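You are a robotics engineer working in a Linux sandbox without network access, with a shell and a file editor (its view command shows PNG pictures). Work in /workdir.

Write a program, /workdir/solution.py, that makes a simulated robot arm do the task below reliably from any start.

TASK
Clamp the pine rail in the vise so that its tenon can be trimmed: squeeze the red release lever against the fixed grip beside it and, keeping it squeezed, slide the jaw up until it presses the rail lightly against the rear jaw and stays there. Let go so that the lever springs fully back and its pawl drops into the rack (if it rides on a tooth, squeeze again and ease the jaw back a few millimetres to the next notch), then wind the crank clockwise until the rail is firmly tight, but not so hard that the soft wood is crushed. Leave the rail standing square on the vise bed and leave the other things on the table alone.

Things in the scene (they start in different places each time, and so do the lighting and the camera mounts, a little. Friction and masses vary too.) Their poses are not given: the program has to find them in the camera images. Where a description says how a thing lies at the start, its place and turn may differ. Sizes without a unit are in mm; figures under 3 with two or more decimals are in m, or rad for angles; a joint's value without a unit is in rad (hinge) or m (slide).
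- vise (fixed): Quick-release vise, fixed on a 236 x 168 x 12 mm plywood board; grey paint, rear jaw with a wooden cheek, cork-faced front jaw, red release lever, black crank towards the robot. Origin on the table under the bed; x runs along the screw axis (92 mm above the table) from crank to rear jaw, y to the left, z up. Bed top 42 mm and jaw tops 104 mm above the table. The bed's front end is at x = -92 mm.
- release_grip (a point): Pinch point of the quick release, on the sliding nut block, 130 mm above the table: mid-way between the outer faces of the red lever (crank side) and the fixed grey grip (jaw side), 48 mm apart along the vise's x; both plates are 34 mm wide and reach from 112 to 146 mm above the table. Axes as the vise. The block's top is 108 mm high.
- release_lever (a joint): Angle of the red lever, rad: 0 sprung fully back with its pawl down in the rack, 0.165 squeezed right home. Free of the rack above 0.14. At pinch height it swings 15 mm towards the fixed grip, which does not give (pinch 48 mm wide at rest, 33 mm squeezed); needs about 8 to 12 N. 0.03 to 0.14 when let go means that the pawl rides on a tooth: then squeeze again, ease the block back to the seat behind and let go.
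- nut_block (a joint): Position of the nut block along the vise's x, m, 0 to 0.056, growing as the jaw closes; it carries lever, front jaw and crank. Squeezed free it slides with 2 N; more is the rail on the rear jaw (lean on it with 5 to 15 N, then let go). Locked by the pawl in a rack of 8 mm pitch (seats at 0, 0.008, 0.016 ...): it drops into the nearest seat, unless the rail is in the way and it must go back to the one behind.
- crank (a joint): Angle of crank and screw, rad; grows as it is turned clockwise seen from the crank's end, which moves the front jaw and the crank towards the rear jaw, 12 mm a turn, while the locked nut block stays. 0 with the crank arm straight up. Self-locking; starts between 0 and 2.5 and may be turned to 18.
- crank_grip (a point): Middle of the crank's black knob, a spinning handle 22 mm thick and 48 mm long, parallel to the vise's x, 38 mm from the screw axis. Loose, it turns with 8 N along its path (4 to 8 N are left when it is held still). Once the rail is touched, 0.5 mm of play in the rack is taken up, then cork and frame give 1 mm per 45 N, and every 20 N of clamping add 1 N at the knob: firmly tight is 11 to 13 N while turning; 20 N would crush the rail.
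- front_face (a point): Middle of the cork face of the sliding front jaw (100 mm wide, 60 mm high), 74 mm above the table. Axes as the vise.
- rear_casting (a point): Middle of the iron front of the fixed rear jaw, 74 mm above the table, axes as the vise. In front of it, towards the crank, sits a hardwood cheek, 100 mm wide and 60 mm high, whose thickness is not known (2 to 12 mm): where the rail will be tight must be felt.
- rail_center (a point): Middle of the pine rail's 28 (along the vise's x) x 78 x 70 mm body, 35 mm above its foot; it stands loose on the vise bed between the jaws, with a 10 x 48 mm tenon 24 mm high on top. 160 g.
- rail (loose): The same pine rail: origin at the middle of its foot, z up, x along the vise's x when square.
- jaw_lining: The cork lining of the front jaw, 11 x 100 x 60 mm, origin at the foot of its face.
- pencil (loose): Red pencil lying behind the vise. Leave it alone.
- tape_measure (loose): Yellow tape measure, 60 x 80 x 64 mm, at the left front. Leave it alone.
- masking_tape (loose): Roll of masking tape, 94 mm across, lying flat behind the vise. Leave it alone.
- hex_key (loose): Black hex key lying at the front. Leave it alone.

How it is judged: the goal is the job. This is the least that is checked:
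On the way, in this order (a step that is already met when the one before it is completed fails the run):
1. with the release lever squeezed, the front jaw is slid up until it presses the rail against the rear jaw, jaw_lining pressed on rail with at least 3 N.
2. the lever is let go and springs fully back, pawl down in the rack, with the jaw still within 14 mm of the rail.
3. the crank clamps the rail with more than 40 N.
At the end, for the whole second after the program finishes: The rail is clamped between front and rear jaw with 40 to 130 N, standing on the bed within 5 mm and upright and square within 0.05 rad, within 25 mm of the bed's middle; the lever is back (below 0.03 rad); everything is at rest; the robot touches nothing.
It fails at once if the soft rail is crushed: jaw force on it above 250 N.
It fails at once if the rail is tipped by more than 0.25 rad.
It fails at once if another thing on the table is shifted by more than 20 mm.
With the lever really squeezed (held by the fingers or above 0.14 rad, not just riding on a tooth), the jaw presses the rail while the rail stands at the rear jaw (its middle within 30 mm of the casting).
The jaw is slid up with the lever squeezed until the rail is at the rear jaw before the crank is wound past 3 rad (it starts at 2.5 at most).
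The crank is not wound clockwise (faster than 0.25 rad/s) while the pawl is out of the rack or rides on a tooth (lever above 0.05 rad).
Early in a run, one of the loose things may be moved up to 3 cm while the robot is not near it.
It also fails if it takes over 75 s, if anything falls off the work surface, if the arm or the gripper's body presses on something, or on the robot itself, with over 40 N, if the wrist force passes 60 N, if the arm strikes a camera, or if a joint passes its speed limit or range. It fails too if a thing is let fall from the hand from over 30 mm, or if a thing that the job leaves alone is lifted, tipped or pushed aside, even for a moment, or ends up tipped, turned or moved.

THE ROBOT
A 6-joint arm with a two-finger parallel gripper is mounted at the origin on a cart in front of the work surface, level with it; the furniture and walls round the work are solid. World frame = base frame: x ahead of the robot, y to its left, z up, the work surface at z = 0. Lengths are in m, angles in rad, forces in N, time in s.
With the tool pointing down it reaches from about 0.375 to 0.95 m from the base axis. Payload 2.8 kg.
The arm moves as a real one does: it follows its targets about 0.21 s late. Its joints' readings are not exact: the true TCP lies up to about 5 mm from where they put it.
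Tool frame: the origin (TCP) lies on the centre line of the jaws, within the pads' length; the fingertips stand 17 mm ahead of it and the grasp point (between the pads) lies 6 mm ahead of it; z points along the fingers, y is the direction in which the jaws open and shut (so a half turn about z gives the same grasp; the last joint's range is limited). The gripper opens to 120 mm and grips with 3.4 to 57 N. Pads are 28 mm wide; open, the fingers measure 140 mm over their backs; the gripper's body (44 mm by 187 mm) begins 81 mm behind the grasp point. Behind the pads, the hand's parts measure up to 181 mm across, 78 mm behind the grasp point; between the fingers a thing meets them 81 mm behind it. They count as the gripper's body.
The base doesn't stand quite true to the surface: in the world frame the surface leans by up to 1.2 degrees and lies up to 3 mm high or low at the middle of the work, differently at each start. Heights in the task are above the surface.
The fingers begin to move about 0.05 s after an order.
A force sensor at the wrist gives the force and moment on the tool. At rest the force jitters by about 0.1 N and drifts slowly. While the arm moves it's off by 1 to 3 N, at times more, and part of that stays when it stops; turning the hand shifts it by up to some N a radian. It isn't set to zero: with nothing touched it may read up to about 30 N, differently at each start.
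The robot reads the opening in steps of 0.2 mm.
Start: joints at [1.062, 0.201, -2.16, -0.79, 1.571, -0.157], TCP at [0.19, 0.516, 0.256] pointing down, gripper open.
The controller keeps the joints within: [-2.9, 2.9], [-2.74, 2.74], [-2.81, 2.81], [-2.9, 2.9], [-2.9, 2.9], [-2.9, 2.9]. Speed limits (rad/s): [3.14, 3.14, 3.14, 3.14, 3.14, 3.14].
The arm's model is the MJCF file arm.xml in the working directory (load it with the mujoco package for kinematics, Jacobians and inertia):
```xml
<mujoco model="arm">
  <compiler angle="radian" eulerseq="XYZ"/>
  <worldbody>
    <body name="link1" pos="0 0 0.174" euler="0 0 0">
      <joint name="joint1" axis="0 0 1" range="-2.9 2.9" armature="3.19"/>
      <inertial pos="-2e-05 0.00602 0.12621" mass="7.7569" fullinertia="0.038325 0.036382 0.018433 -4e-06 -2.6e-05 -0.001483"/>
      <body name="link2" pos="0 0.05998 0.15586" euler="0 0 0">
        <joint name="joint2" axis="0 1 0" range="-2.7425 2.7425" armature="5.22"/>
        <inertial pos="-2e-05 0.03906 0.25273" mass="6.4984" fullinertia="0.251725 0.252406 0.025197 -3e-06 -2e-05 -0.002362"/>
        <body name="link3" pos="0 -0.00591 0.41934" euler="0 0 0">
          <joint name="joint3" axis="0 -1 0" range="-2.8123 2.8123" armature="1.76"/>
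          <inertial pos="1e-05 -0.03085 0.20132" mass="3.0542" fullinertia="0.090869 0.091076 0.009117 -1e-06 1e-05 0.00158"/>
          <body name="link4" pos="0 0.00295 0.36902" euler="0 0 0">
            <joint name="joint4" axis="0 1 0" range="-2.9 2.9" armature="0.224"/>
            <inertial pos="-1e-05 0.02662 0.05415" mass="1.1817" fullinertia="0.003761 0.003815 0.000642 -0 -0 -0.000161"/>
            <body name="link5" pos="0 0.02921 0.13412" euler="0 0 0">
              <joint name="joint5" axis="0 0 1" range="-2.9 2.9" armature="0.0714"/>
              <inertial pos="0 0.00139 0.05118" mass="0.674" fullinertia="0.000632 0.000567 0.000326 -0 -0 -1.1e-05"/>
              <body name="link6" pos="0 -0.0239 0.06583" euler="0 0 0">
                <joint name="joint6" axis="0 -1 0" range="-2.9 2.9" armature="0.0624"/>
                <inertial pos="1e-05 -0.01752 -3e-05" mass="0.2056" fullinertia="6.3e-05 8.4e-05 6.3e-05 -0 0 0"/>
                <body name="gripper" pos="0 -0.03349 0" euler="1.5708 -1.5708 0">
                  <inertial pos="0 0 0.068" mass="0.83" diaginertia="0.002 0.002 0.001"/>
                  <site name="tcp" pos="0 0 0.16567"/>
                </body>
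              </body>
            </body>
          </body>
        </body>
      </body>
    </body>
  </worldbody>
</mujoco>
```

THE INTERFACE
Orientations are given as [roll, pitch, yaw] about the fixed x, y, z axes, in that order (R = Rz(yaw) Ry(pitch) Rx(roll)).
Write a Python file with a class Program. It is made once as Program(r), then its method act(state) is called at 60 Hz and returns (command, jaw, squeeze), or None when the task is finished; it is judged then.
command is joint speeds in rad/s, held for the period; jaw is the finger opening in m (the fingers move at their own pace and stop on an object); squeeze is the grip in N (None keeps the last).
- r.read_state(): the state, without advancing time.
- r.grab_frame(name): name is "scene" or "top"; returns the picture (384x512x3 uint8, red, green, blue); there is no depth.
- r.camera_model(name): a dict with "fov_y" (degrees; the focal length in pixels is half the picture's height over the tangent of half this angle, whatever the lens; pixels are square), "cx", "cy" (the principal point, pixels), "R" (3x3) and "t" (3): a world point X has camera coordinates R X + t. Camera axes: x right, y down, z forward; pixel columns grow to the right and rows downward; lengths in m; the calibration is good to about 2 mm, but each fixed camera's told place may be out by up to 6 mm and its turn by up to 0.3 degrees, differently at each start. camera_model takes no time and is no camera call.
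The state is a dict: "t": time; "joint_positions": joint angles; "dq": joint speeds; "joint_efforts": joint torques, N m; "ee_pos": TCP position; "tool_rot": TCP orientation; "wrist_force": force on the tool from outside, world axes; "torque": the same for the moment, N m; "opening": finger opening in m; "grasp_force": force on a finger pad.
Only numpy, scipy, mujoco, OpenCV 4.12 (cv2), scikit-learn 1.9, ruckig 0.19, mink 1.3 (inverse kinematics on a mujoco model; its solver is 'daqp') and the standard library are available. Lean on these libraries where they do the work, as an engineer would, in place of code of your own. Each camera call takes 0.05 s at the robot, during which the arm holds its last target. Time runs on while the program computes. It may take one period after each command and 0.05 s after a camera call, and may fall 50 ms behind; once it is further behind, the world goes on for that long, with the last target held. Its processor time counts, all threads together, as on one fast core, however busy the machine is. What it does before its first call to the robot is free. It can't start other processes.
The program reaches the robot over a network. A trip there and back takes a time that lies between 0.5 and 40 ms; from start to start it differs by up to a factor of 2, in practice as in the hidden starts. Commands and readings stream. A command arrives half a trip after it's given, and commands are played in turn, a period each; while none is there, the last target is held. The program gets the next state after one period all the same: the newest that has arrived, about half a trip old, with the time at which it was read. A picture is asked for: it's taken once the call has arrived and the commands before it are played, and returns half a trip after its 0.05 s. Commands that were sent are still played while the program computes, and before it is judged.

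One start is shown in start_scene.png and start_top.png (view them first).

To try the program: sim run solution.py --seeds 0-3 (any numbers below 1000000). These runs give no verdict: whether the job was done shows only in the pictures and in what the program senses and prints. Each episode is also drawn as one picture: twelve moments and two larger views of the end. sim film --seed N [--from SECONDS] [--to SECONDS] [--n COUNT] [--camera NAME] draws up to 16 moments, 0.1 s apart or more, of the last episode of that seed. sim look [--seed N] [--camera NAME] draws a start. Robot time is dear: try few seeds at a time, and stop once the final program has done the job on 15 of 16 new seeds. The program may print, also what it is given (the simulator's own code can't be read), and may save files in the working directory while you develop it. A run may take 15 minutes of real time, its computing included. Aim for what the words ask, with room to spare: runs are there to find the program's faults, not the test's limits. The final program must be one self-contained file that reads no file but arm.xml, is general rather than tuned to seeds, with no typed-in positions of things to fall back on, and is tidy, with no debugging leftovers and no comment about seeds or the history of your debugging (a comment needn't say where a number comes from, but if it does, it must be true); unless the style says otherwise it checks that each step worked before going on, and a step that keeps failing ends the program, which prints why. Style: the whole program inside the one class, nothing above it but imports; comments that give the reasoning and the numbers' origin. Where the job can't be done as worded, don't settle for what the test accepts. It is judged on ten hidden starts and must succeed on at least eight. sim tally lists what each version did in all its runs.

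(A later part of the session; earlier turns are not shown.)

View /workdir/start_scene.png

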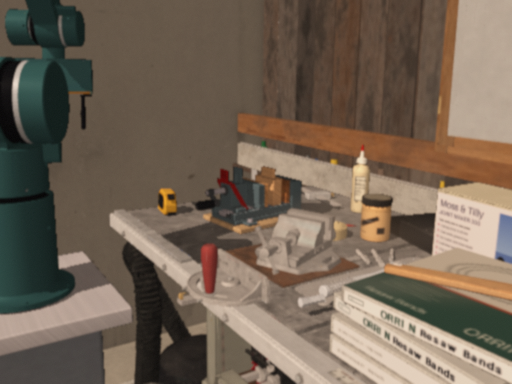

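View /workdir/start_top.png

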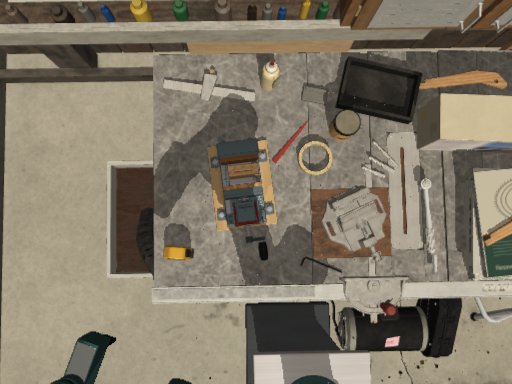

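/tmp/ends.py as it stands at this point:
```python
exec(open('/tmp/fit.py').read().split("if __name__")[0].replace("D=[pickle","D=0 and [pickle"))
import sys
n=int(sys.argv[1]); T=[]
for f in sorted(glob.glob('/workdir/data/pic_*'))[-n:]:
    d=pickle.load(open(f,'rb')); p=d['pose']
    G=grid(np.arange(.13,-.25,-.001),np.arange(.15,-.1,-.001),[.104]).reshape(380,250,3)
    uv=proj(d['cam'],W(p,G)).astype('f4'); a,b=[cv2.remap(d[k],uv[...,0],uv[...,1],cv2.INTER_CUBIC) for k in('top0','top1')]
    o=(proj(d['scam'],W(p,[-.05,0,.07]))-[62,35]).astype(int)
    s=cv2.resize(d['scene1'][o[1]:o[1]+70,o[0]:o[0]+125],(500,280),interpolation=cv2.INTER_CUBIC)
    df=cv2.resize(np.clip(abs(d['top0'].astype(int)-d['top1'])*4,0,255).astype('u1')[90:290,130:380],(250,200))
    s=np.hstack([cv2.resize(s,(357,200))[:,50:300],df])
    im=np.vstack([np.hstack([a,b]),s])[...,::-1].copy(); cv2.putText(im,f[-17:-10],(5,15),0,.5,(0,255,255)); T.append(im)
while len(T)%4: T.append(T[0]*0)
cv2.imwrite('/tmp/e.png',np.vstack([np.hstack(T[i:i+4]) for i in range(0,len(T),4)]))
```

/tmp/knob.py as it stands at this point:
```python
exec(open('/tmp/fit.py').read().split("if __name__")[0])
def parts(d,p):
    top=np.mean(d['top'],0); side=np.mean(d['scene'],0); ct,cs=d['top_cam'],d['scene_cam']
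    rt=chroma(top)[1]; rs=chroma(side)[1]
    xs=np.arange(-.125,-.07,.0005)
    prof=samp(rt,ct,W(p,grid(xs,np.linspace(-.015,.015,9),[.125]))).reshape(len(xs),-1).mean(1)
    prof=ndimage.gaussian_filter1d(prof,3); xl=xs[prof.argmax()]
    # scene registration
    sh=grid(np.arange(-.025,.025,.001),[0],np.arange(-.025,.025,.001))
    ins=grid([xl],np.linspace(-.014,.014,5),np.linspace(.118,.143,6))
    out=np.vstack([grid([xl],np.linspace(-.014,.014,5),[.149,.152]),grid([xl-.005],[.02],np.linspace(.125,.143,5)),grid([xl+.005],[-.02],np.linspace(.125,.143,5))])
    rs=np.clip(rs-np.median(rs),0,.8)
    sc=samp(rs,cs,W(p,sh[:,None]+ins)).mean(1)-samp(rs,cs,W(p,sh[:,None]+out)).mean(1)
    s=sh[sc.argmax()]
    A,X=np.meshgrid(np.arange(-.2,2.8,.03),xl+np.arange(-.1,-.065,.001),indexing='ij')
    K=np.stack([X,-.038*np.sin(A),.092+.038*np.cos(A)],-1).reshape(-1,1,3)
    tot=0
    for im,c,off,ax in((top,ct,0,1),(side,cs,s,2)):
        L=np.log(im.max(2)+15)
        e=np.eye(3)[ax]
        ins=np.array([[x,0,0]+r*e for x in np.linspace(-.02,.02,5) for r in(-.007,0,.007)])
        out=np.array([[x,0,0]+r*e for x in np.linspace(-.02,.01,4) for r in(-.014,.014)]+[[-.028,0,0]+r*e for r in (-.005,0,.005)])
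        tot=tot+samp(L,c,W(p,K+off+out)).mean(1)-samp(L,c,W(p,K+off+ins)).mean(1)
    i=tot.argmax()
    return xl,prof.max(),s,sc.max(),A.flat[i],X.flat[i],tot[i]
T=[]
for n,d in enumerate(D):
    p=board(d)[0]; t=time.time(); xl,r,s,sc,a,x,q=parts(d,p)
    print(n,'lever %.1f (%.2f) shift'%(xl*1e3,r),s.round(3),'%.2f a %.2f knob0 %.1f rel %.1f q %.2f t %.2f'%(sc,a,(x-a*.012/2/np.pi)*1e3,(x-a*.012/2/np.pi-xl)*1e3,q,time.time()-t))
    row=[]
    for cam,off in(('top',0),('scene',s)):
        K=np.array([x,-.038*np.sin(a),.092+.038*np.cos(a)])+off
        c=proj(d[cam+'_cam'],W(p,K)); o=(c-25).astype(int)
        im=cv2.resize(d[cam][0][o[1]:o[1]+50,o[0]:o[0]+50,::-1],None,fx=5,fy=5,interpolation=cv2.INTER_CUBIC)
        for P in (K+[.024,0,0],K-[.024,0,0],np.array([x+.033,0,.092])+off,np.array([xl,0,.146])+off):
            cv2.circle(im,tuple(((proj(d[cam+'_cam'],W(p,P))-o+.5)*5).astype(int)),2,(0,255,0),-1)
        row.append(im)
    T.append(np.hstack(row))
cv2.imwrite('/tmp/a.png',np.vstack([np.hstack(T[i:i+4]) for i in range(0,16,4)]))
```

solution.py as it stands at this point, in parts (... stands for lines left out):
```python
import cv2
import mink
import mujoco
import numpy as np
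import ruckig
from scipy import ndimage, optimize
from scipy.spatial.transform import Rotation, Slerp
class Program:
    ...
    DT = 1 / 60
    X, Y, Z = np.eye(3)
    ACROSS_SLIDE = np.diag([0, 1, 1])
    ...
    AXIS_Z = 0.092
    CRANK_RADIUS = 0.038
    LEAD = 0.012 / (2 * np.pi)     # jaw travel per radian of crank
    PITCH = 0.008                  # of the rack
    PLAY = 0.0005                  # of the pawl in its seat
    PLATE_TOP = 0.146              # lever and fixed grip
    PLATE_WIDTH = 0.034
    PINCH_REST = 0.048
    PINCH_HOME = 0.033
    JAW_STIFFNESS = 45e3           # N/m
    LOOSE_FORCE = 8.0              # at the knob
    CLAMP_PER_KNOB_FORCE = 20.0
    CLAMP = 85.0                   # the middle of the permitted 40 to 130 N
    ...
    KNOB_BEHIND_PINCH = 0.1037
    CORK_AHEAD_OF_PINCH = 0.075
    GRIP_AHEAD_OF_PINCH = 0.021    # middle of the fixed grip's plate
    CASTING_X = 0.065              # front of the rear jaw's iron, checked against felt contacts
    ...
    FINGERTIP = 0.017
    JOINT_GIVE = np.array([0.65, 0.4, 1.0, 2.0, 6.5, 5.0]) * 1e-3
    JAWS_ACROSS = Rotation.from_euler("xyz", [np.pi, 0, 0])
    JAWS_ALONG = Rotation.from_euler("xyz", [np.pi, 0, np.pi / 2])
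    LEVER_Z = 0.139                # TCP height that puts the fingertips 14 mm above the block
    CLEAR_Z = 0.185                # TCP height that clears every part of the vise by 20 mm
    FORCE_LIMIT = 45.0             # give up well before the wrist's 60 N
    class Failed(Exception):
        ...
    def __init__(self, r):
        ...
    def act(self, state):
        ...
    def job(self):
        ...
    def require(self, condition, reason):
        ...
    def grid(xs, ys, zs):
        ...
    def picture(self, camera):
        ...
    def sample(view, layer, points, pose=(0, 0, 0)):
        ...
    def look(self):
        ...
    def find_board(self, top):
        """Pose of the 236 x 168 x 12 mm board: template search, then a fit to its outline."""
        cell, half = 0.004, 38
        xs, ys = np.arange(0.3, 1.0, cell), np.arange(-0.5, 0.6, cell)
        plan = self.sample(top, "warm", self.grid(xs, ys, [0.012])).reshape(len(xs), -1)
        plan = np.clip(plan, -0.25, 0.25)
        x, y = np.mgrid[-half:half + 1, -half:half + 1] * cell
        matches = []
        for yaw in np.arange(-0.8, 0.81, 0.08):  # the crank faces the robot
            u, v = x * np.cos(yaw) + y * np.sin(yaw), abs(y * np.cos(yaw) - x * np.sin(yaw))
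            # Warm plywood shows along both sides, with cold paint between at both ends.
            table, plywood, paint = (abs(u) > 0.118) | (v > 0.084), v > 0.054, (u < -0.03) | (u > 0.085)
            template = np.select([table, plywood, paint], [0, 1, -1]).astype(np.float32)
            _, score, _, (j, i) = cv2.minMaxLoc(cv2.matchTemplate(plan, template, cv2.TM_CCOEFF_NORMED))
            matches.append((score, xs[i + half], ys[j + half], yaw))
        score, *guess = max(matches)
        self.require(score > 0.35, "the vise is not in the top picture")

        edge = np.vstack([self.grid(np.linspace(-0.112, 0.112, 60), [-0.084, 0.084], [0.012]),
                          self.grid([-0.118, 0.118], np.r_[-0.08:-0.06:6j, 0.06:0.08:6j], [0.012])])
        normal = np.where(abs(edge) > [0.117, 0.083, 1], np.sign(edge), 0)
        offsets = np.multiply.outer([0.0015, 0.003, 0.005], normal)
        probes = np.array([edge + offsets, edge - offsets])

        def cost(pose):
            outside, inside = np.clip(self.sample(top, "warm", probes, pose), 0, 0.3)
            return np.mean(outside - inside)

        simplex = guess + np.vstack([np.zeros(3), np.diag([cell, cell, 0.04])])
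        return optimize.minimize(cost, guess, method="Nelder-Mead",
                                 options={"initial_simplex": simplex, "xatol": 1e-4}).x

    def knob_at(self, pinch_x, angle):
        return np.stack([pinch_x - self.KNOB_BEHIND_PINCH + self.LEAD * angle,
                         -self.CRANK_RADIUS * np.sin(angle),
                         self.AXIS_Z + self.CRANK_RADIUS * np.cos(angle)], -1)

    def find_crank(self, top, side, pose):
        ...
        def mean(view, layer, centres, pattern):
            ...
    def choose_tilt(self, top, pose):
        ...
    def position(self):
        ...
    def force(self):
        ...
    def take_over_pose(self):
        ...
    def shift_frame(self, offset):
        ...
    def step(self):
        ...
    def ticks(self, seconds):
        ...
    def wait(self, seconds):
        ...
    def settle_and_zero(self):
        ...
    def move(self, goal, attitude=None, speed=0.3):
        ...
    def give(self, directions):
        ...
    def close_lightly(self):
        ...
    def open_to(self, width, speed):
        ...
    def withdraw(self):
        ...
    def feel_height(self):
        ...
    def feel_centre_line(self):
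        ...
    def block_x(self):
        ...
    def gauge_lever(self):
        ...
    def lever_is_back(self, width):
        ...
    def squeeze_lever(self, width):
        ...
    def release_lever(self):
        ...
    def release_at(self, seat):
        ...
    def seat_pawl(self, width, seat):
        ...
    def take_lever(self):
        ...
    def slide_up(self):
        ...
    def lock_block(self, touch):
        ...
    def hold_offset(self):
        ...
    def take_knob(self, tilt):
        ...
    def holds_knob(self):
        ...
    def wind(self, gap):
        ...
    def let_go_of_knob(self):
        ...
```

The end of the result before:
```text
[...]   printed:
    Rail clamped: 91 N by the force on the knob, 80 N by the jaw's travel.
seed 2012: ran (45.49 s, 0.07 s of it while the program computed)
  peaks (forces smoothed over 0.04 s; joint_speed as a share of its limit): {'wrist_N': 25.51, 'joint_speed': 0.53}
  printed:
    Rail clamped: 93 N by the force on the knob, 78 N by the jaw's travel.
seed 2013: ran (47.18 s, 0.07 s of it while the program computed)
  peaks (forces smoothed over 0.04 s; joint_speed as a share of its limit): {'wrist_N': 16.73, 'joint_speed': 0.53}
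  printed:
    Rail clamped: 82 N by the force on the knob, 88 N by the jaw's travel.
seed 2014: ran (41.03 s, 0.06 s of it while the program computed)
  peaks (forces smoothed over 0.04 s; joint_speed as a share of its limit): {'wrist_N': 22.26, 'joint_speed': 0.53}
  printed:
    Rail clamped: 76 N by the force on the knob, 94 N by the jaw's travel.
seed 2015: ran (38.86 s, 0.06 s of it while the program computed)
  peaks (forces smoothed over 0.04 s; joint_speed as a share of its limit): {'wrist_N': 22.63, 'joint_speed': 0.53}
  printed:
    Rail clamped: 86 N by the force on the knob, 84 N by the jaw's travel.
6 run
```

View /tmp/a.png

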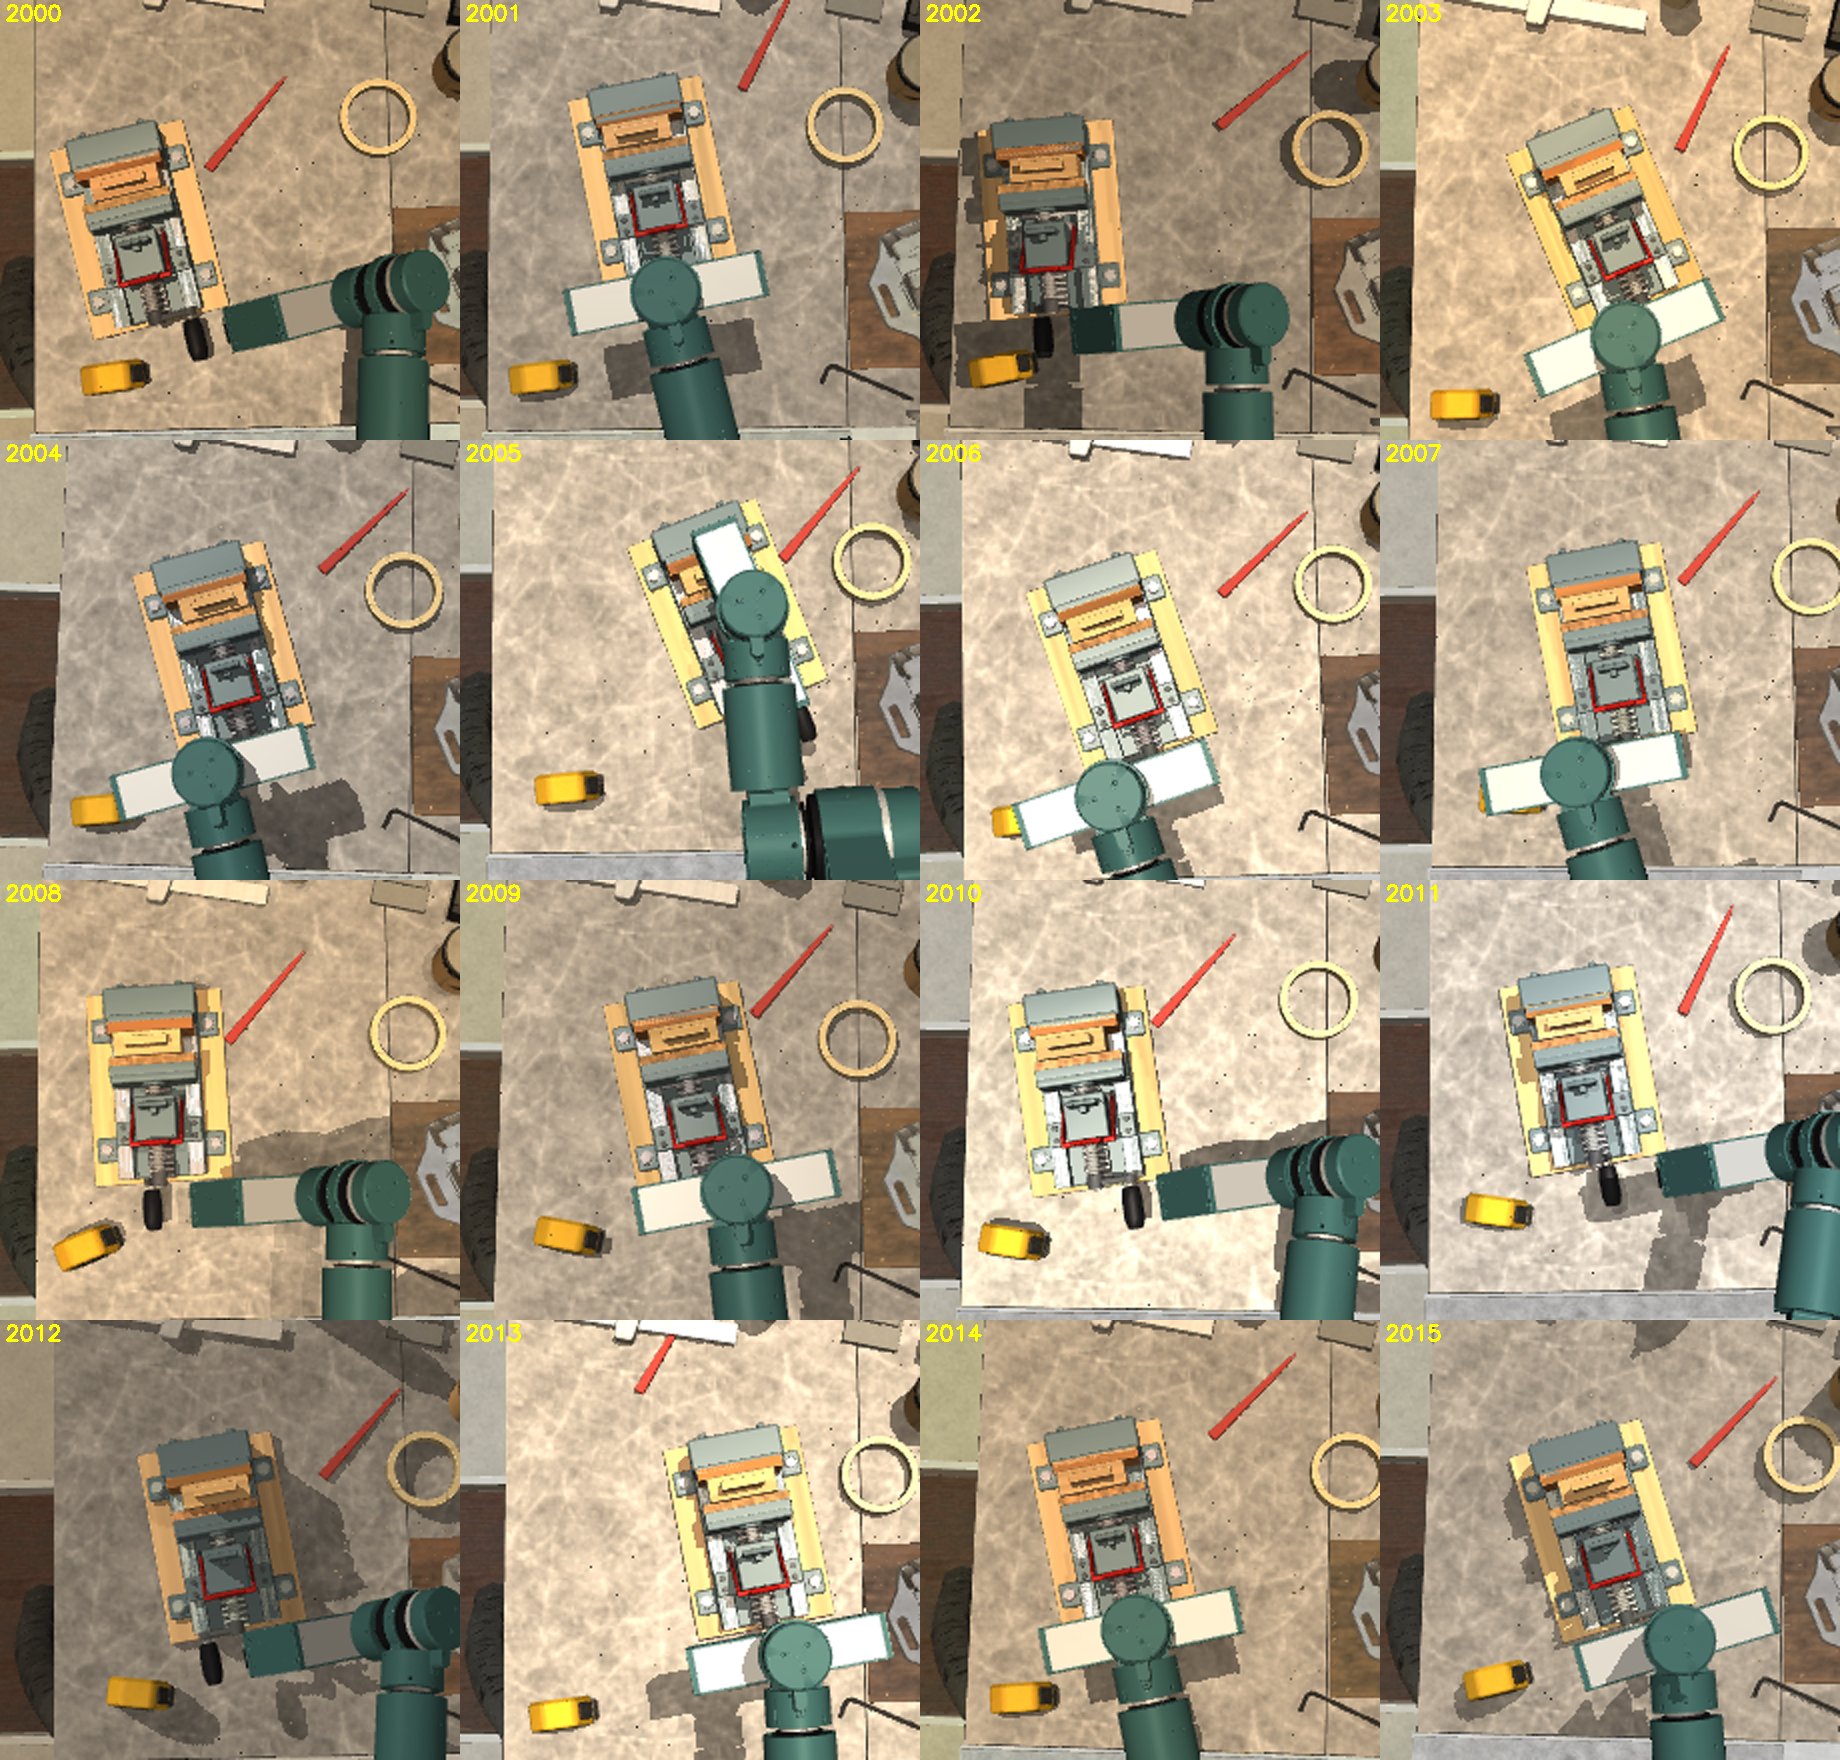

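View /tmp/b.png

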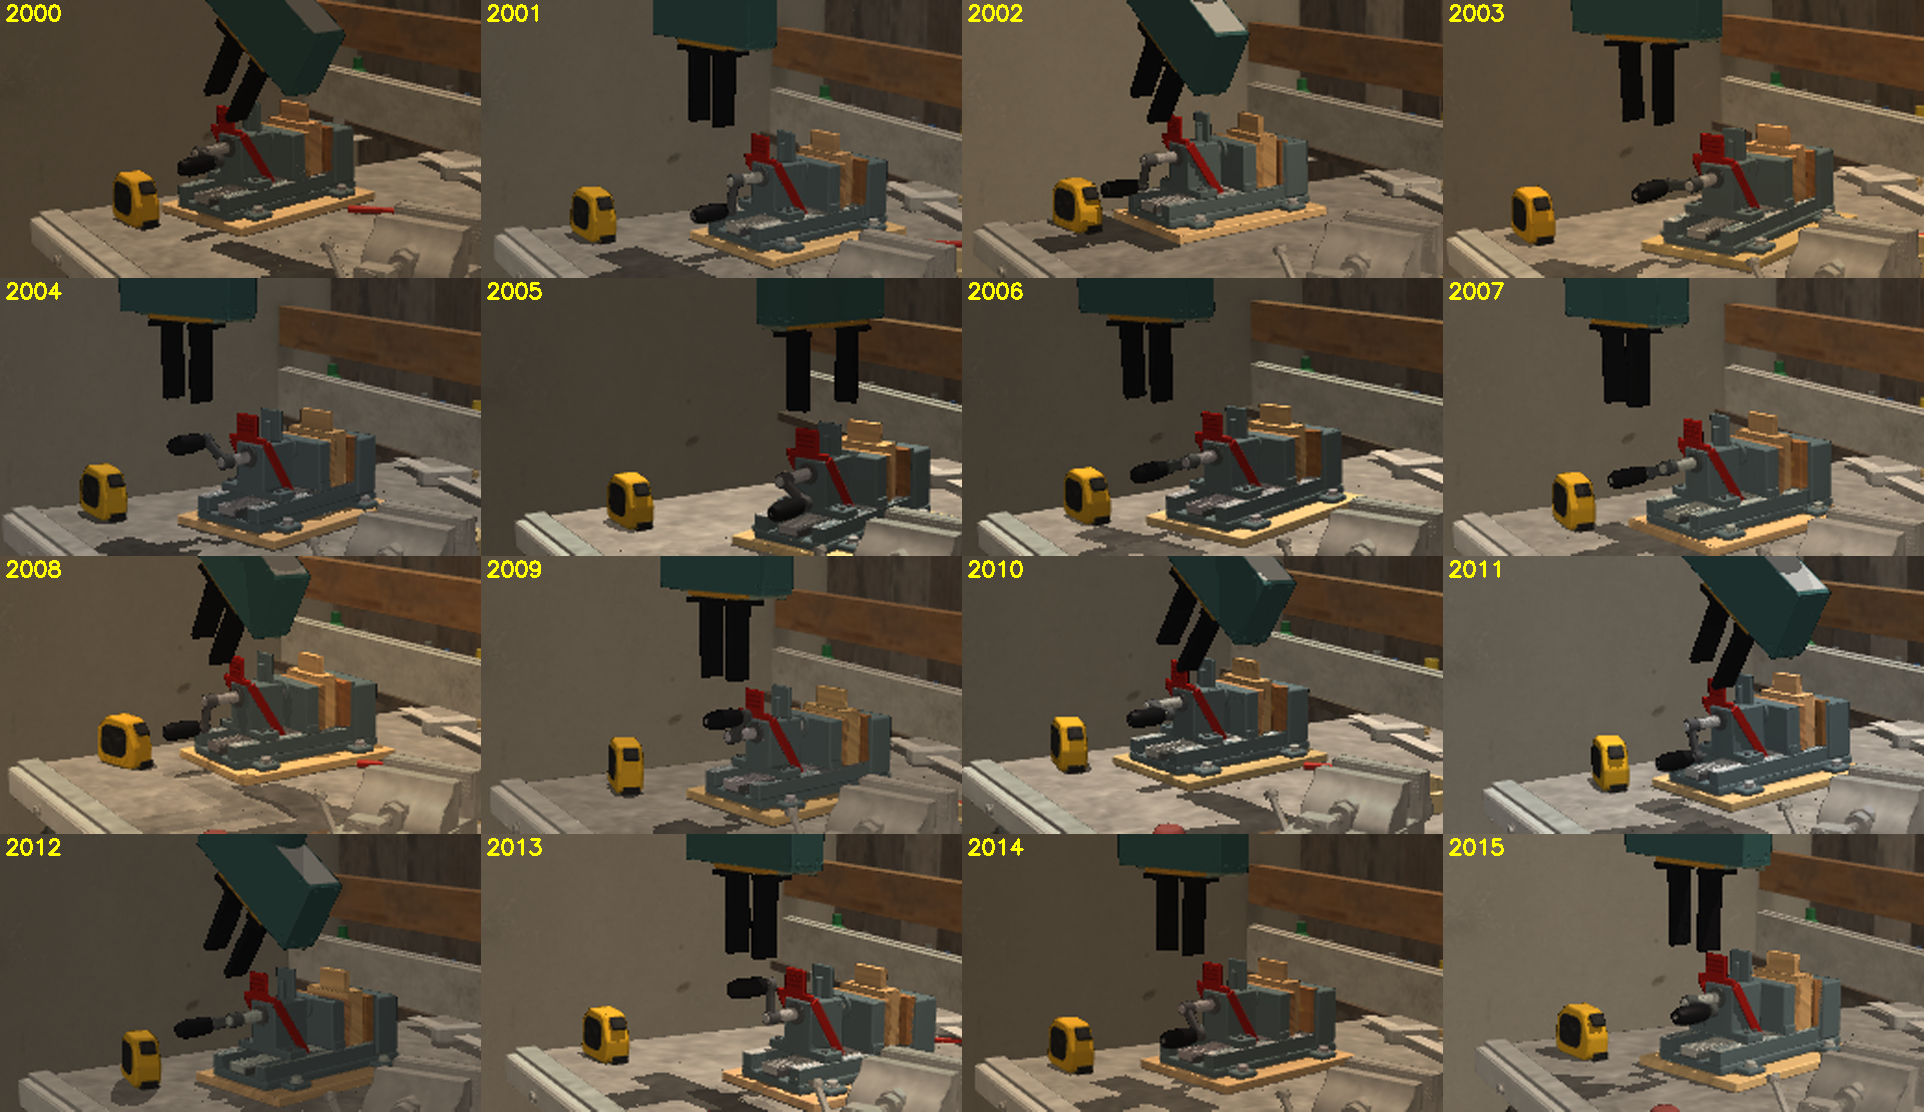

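```bash
cd /workdir; sim run dev.py --seeds 2005; python /tmp/ends.py 1;python /tmp/plot.py -1 4 25
```

View /tmp/p.png

View /tmp/e.png

```text
seed 2005: ran (28.52 s, 0.06 s of it while the program computed)
  peaks (forces smoothed over 0.04 s; joint_speed as a share of its limit): {'wrist_N': 46.99, 'joint_speed': 0.53}
  printed:
    pose [0.633 0.153 0.366] pinch -0.1085 angle 2.22 tilt 0.0
    shift [0.  0.  0.3]
    shift [-0.  -5.3 -0. ]
    gauge w 48.3 x -100.1 t 16.0
    shift [8.4 0.  0. ]
    Stopped: the jaw stuck short of the rear jaw.
    run-on -2.23 [-27.7   5.4  32.8]
    t=23.5 log 1442669
seed 2005 drawn, picture: /workdir/pics/film_49_2005.png
1 run
cpu [0.00129469 0.00132532 0.0013312  0.00139056] 0.00011689324603174736
```

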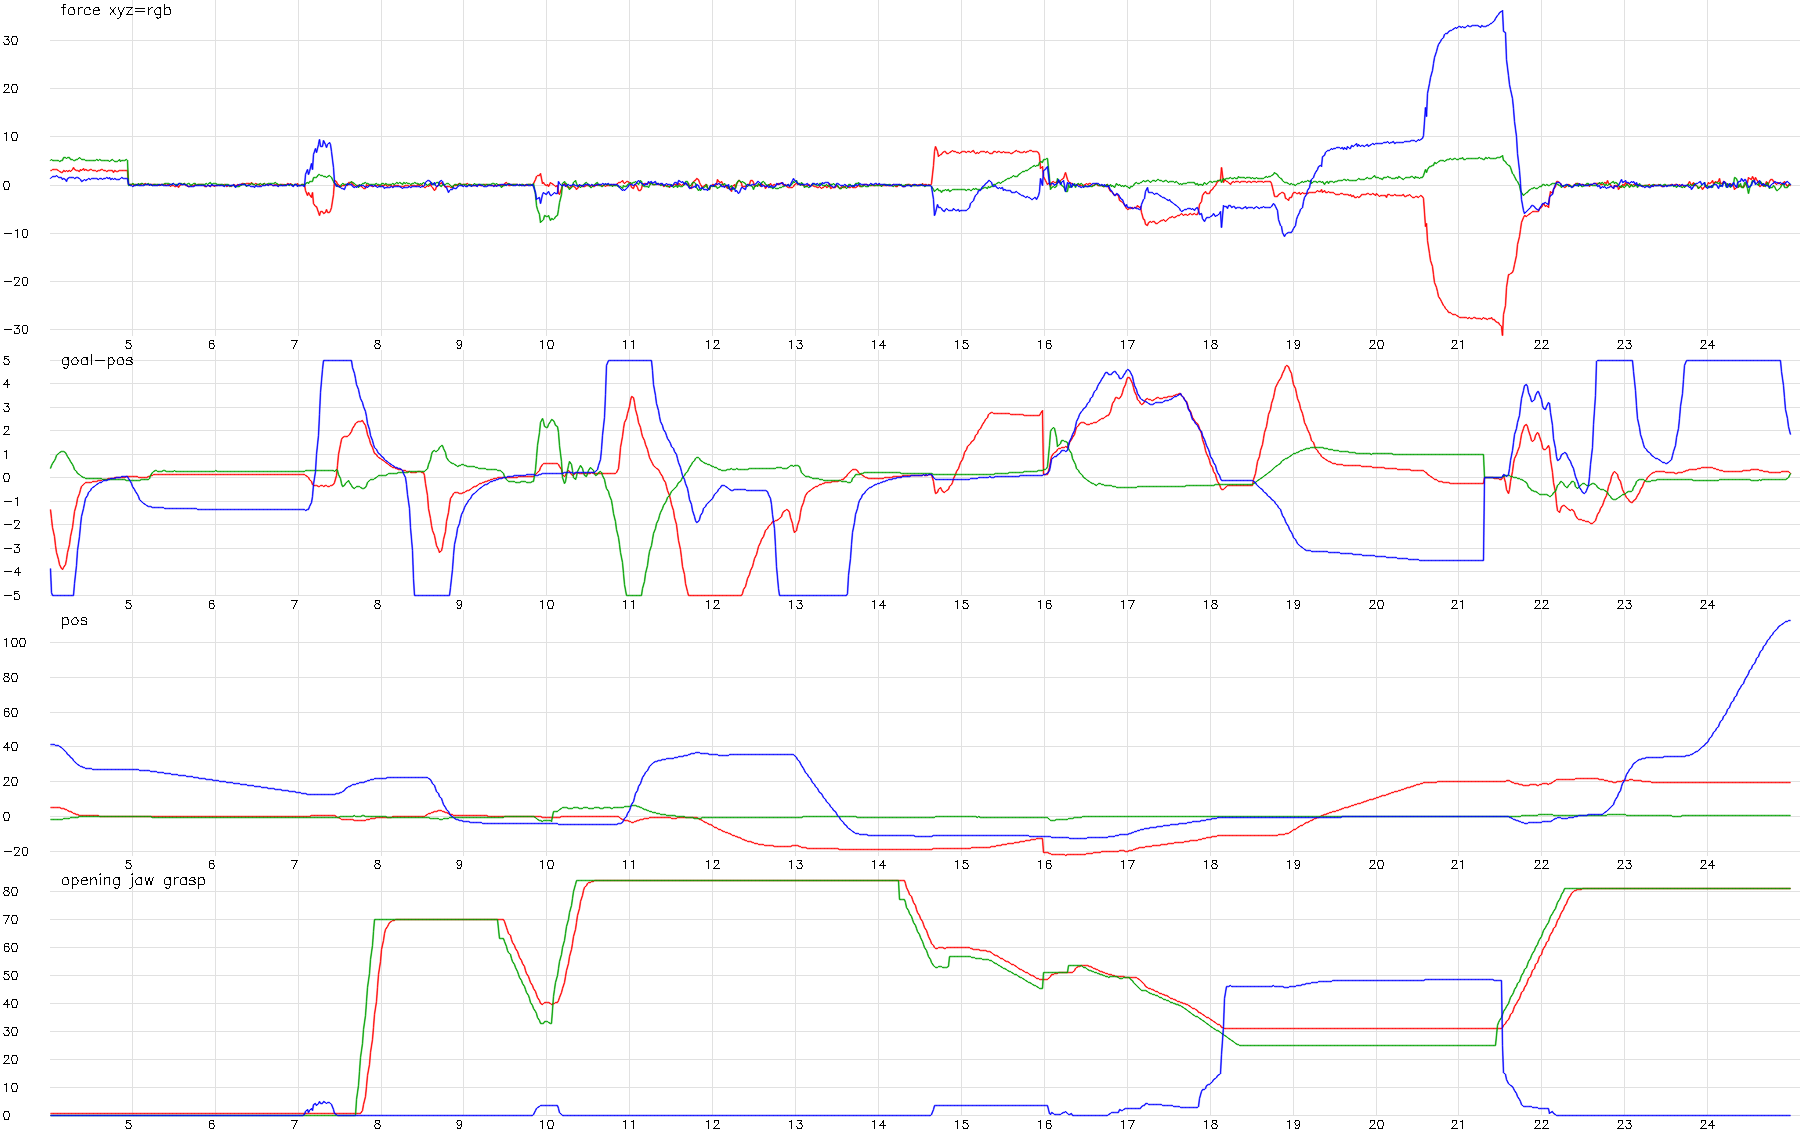

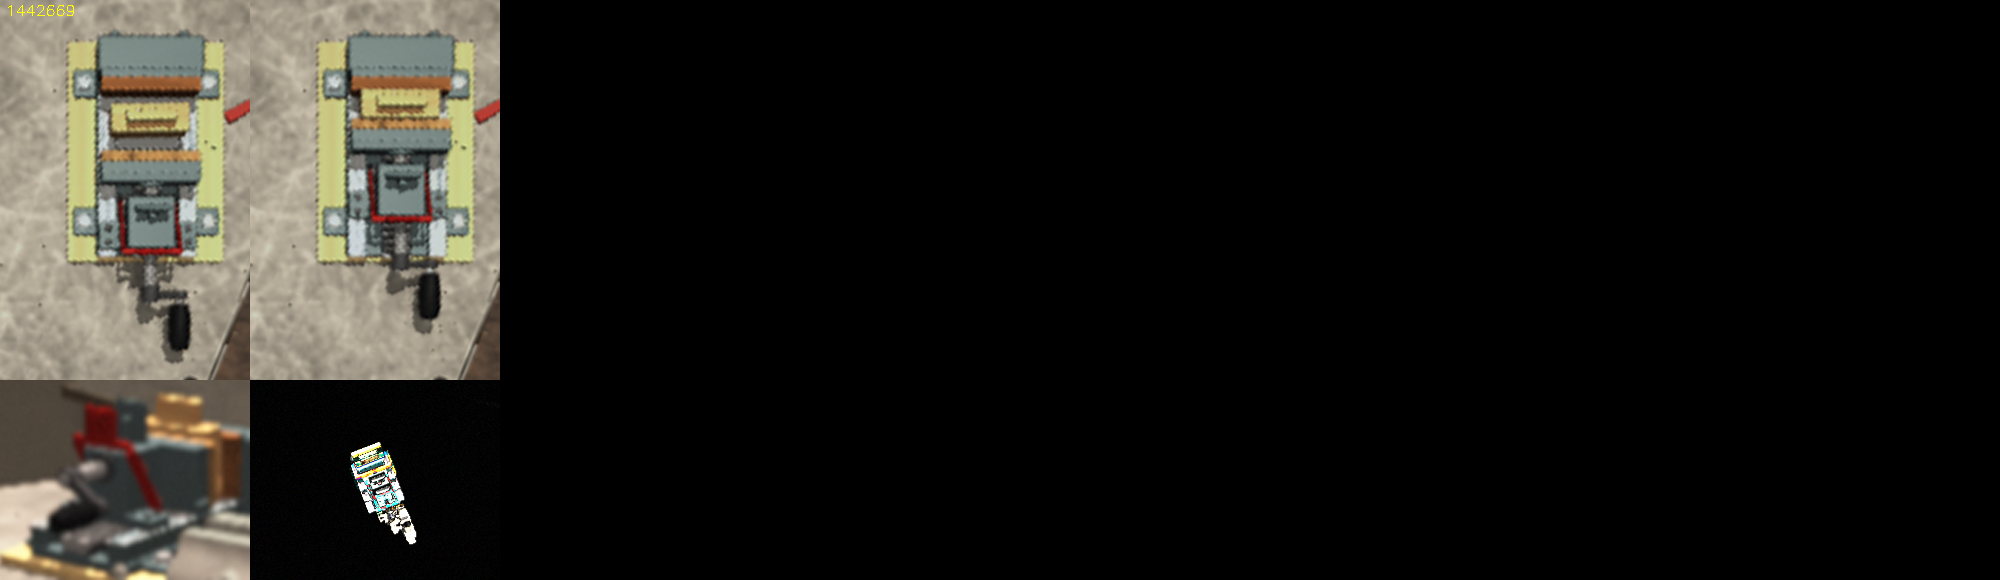

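```bash
cd /workdir; cp solution.py /tmp/old.py; python - <<'E'
s=open('solution.py').read()
i=s.index("        edge = np.vstack("); j=s.index("    def knob_at")
s=s[:i]+'''        sides = self.grid(np.linspace(-0.112, 0.112, 60), [-0.084, 0.084], [0.012])
        ends = self.grid([-0.118, 0.118], np.r_[-0.08:-0.06:6j, 0.06:0.08:6j], [0.012])

        def contrast(pose, edge, axis):
            """How much warmer it is just inside an edge than just outside."""
            out = np.multiply.outer([0.0015, 0.003, 0.005], np.sign(edge) * axis)
            inside, outside = np.clip(self.sample(top, "warm", np.array([edge - out, edge + out]), pose), 0, 0.3)
            return np.mean(inside - outside)

        # The long sides fix the turn and the centre line, but say nothing about the place along
        # them, which is then scanned for by the ends alone.
        def posed(ahead, left, yaw):
            return np.array([*(guess[:2] + Rotation.from_euler("z", guess[2]).apply([ahead, left, 0])[:2]), yaw])

        first = np.array([0, guess[2]])
        simplex = first + np.array([[0, 0], [cell, 0], [0, 0.04]])
        left, yaw = optimize.minimize(lambda p: -contrast(posed(0, *p), sides, self.Y), first, method="Nelder-Mead",
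                                      options={"initial_simplex": simplex, "xatol": 1e-4}).x
        guess = posed(0, left, yaw)
        pose = max((posed(ahead, 0, yaw) for ahead in np.arange(-0.03, 0.03, 0.0005)),
                   key=lambda pose: contrast(pose, ends, self.X))
        self.require(min(contrast(pose, sides, self.Y), contrast(pose, ends, self.X)) > 0.08,
                     "the outline of the vise's board is unclear")
        return pose

'''+s[j:]
# tidier form without re-binding the guess inside a closure
s=s.replace('''        # The long sides fix the turn and the centre line, but say nothing about the place along
        # them, which is then scanned for by the ends alone.
        def posed(ahead, left, yaw):
            return np.array([*(guess[:2] + Rotation.from_euler("z", guess[2]).apply([ahead, left, 0])[:2]), yaw])

        first = np.array([0, guess[2]])
        simplex = first + np.array([[0, 0], [cell, 0], [0, 0.04]])
        left, yaw = optimize.minimize(lambda p: -contrast(posed(0, *p), sides, self.Y), first, method="Nelder-Mead",
                                      options={"initial_simplex": simplex, "xatol": 1e-4}).x
        guess = posed(0, left, yaw)
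        pose = max((posed(ahead, 0, yaw) for ahead in np.arange(-0.03, 0.03, 0.0005)),
                   key=lambda pose: contrast(pose, ends, self.X))
''','''        # The long sides fix the turn and the centre line but say little about the place along
        # them, so that is scanned for afterwards by the ends alone.
        simplex = [[y0, yaw0], [y0 + cell, yaw0], [y0, yaw0 + 0.04]]
        y0, yaw = optimize.minimize(lambda p: -contrast([x0, *p], sides, self.Y), simplex[0], method="Nelder-Mead",
                                    options={"initial_simplex": simplex, "xatol": 1e-4}).x
        poses = [x0, y0, yaw] + np.outer(np.arange(-0.03, 0.03, 0.0005), [np.cos(yaw), np.sin(yaw), 0])
        pose = max(poses, key=lambda p: contrast(p, ends, self.X))
''').replace("score, *guess = max(matches)","score, x0, y0, yaw0 = max(matches)")
open('solution.py','w').write(s)
E
for s in $(seq 140 219); do sim look --seed $s --camera top >/dev/null; done
cat > /tmp/off.py <<'E'
import pickle,glob,cv2,numpy as np,time
def mk(src):
    ns={};exec(src,ns);P=ns['Program'];return P.__new__(P)
new=mk(open('solution.py').read().replace("        return pose\n","        self.q=(score,contrast(pose, sides, self.Y), contrast(pose, ends, self.X),np.hypot(pose[0]-x0,pose[1]-y0))\n        return pose\n")); old=mk(open('/tmp/old.py').read())
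class R:
    def grab_frame(s,n): return s.im[n]
    def camera_model(s,n): return s.cam[n]
new.r=old.r=r=R(); G=[pickle.load(open(f,'rb')) for f in sorted(glob.glob('data/g_*'))]
S=[({n:g[n][0] for n in('top','scene')},{n:g[n+'_cam'] for n in('top','scene')}) for g in G]
for f in sorted(glob.glob('data/pic_*')):
    d=pickle.load(open(f,'rb')); S.append(({'top':d['top0'],'scene':d['scene0']},{'top':d['cam'],'scene':d['scam']}))
for f in ['start_top.png']+['pics/look_%d.png'%i for i in range(5,125)]: S.append(({'top':cv2.imread(f)[...,::-1]},{'top':G[2]['top_cam']}))
Q=[];T=[];K=[]
for r.im,r.cam in S:
    t=new.picture('top'); p=new.find_board(t); o=old.find_board(t); Q.append([*new.q,np.hypot(*(p-o)[:2]),abs(p-o)[2]])
    if 'scene' in r.im: K.append(new.find_crank(t,new.picture('scene'),p))
    g=new.grid(np.arange(.14,-.14,-.002),np.arange(.1,-.1,-.002),[.012]).reshape(140,100,3)
    im=np.stack([new.sample(dict(t,c=r.im['top'][...,k].astype('f4')),'c',g,p) for k in(2,1,0)],-1).astype('u1').copy()
    cv2.rectangle(im,(7,10),(93,130),(255,0,0),1); T.append(im)
Q=np.array(Q); np.set_printoptions(precision=4,suppress=True); print(len(Q),Q.min(0),Q.max(0),np.sort(Q[:,4])[-8:]); print(np.sort(np.array(K)[:,0]*1e3).round(1))
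while len(T)%18: T.append(T[0]*0)
cv2.imwrite('/tmp/a.png',np.vstack([np.hstack(T[i:i+18]) for i in range(0,len(T),18)]))
E
python /tmp/off.py
```

View /tmp/a.png

```text
151 [0.4647 0.0962 0.0826 0.0035 0.     0.    ] [0.6215 0.2722 0.2756 0.0185 0.0141 0.0055] [0.0003 0.0004 0.0004 0.0004 0.0005 0.01   0.0128 0.0141]
[-97.  -96.  -96.  -94.5 -94.  -94.  -94.  -94.  -94.  -94.  -93.  -90.
 -90.  -88.5 -87.5 -87.5 -87.5 -87.  -86.5 -86.5 -86.5 -86.5 -85.  -85.
 -85.  -85.  -85.  -84.5 -83.  -78.5]
```

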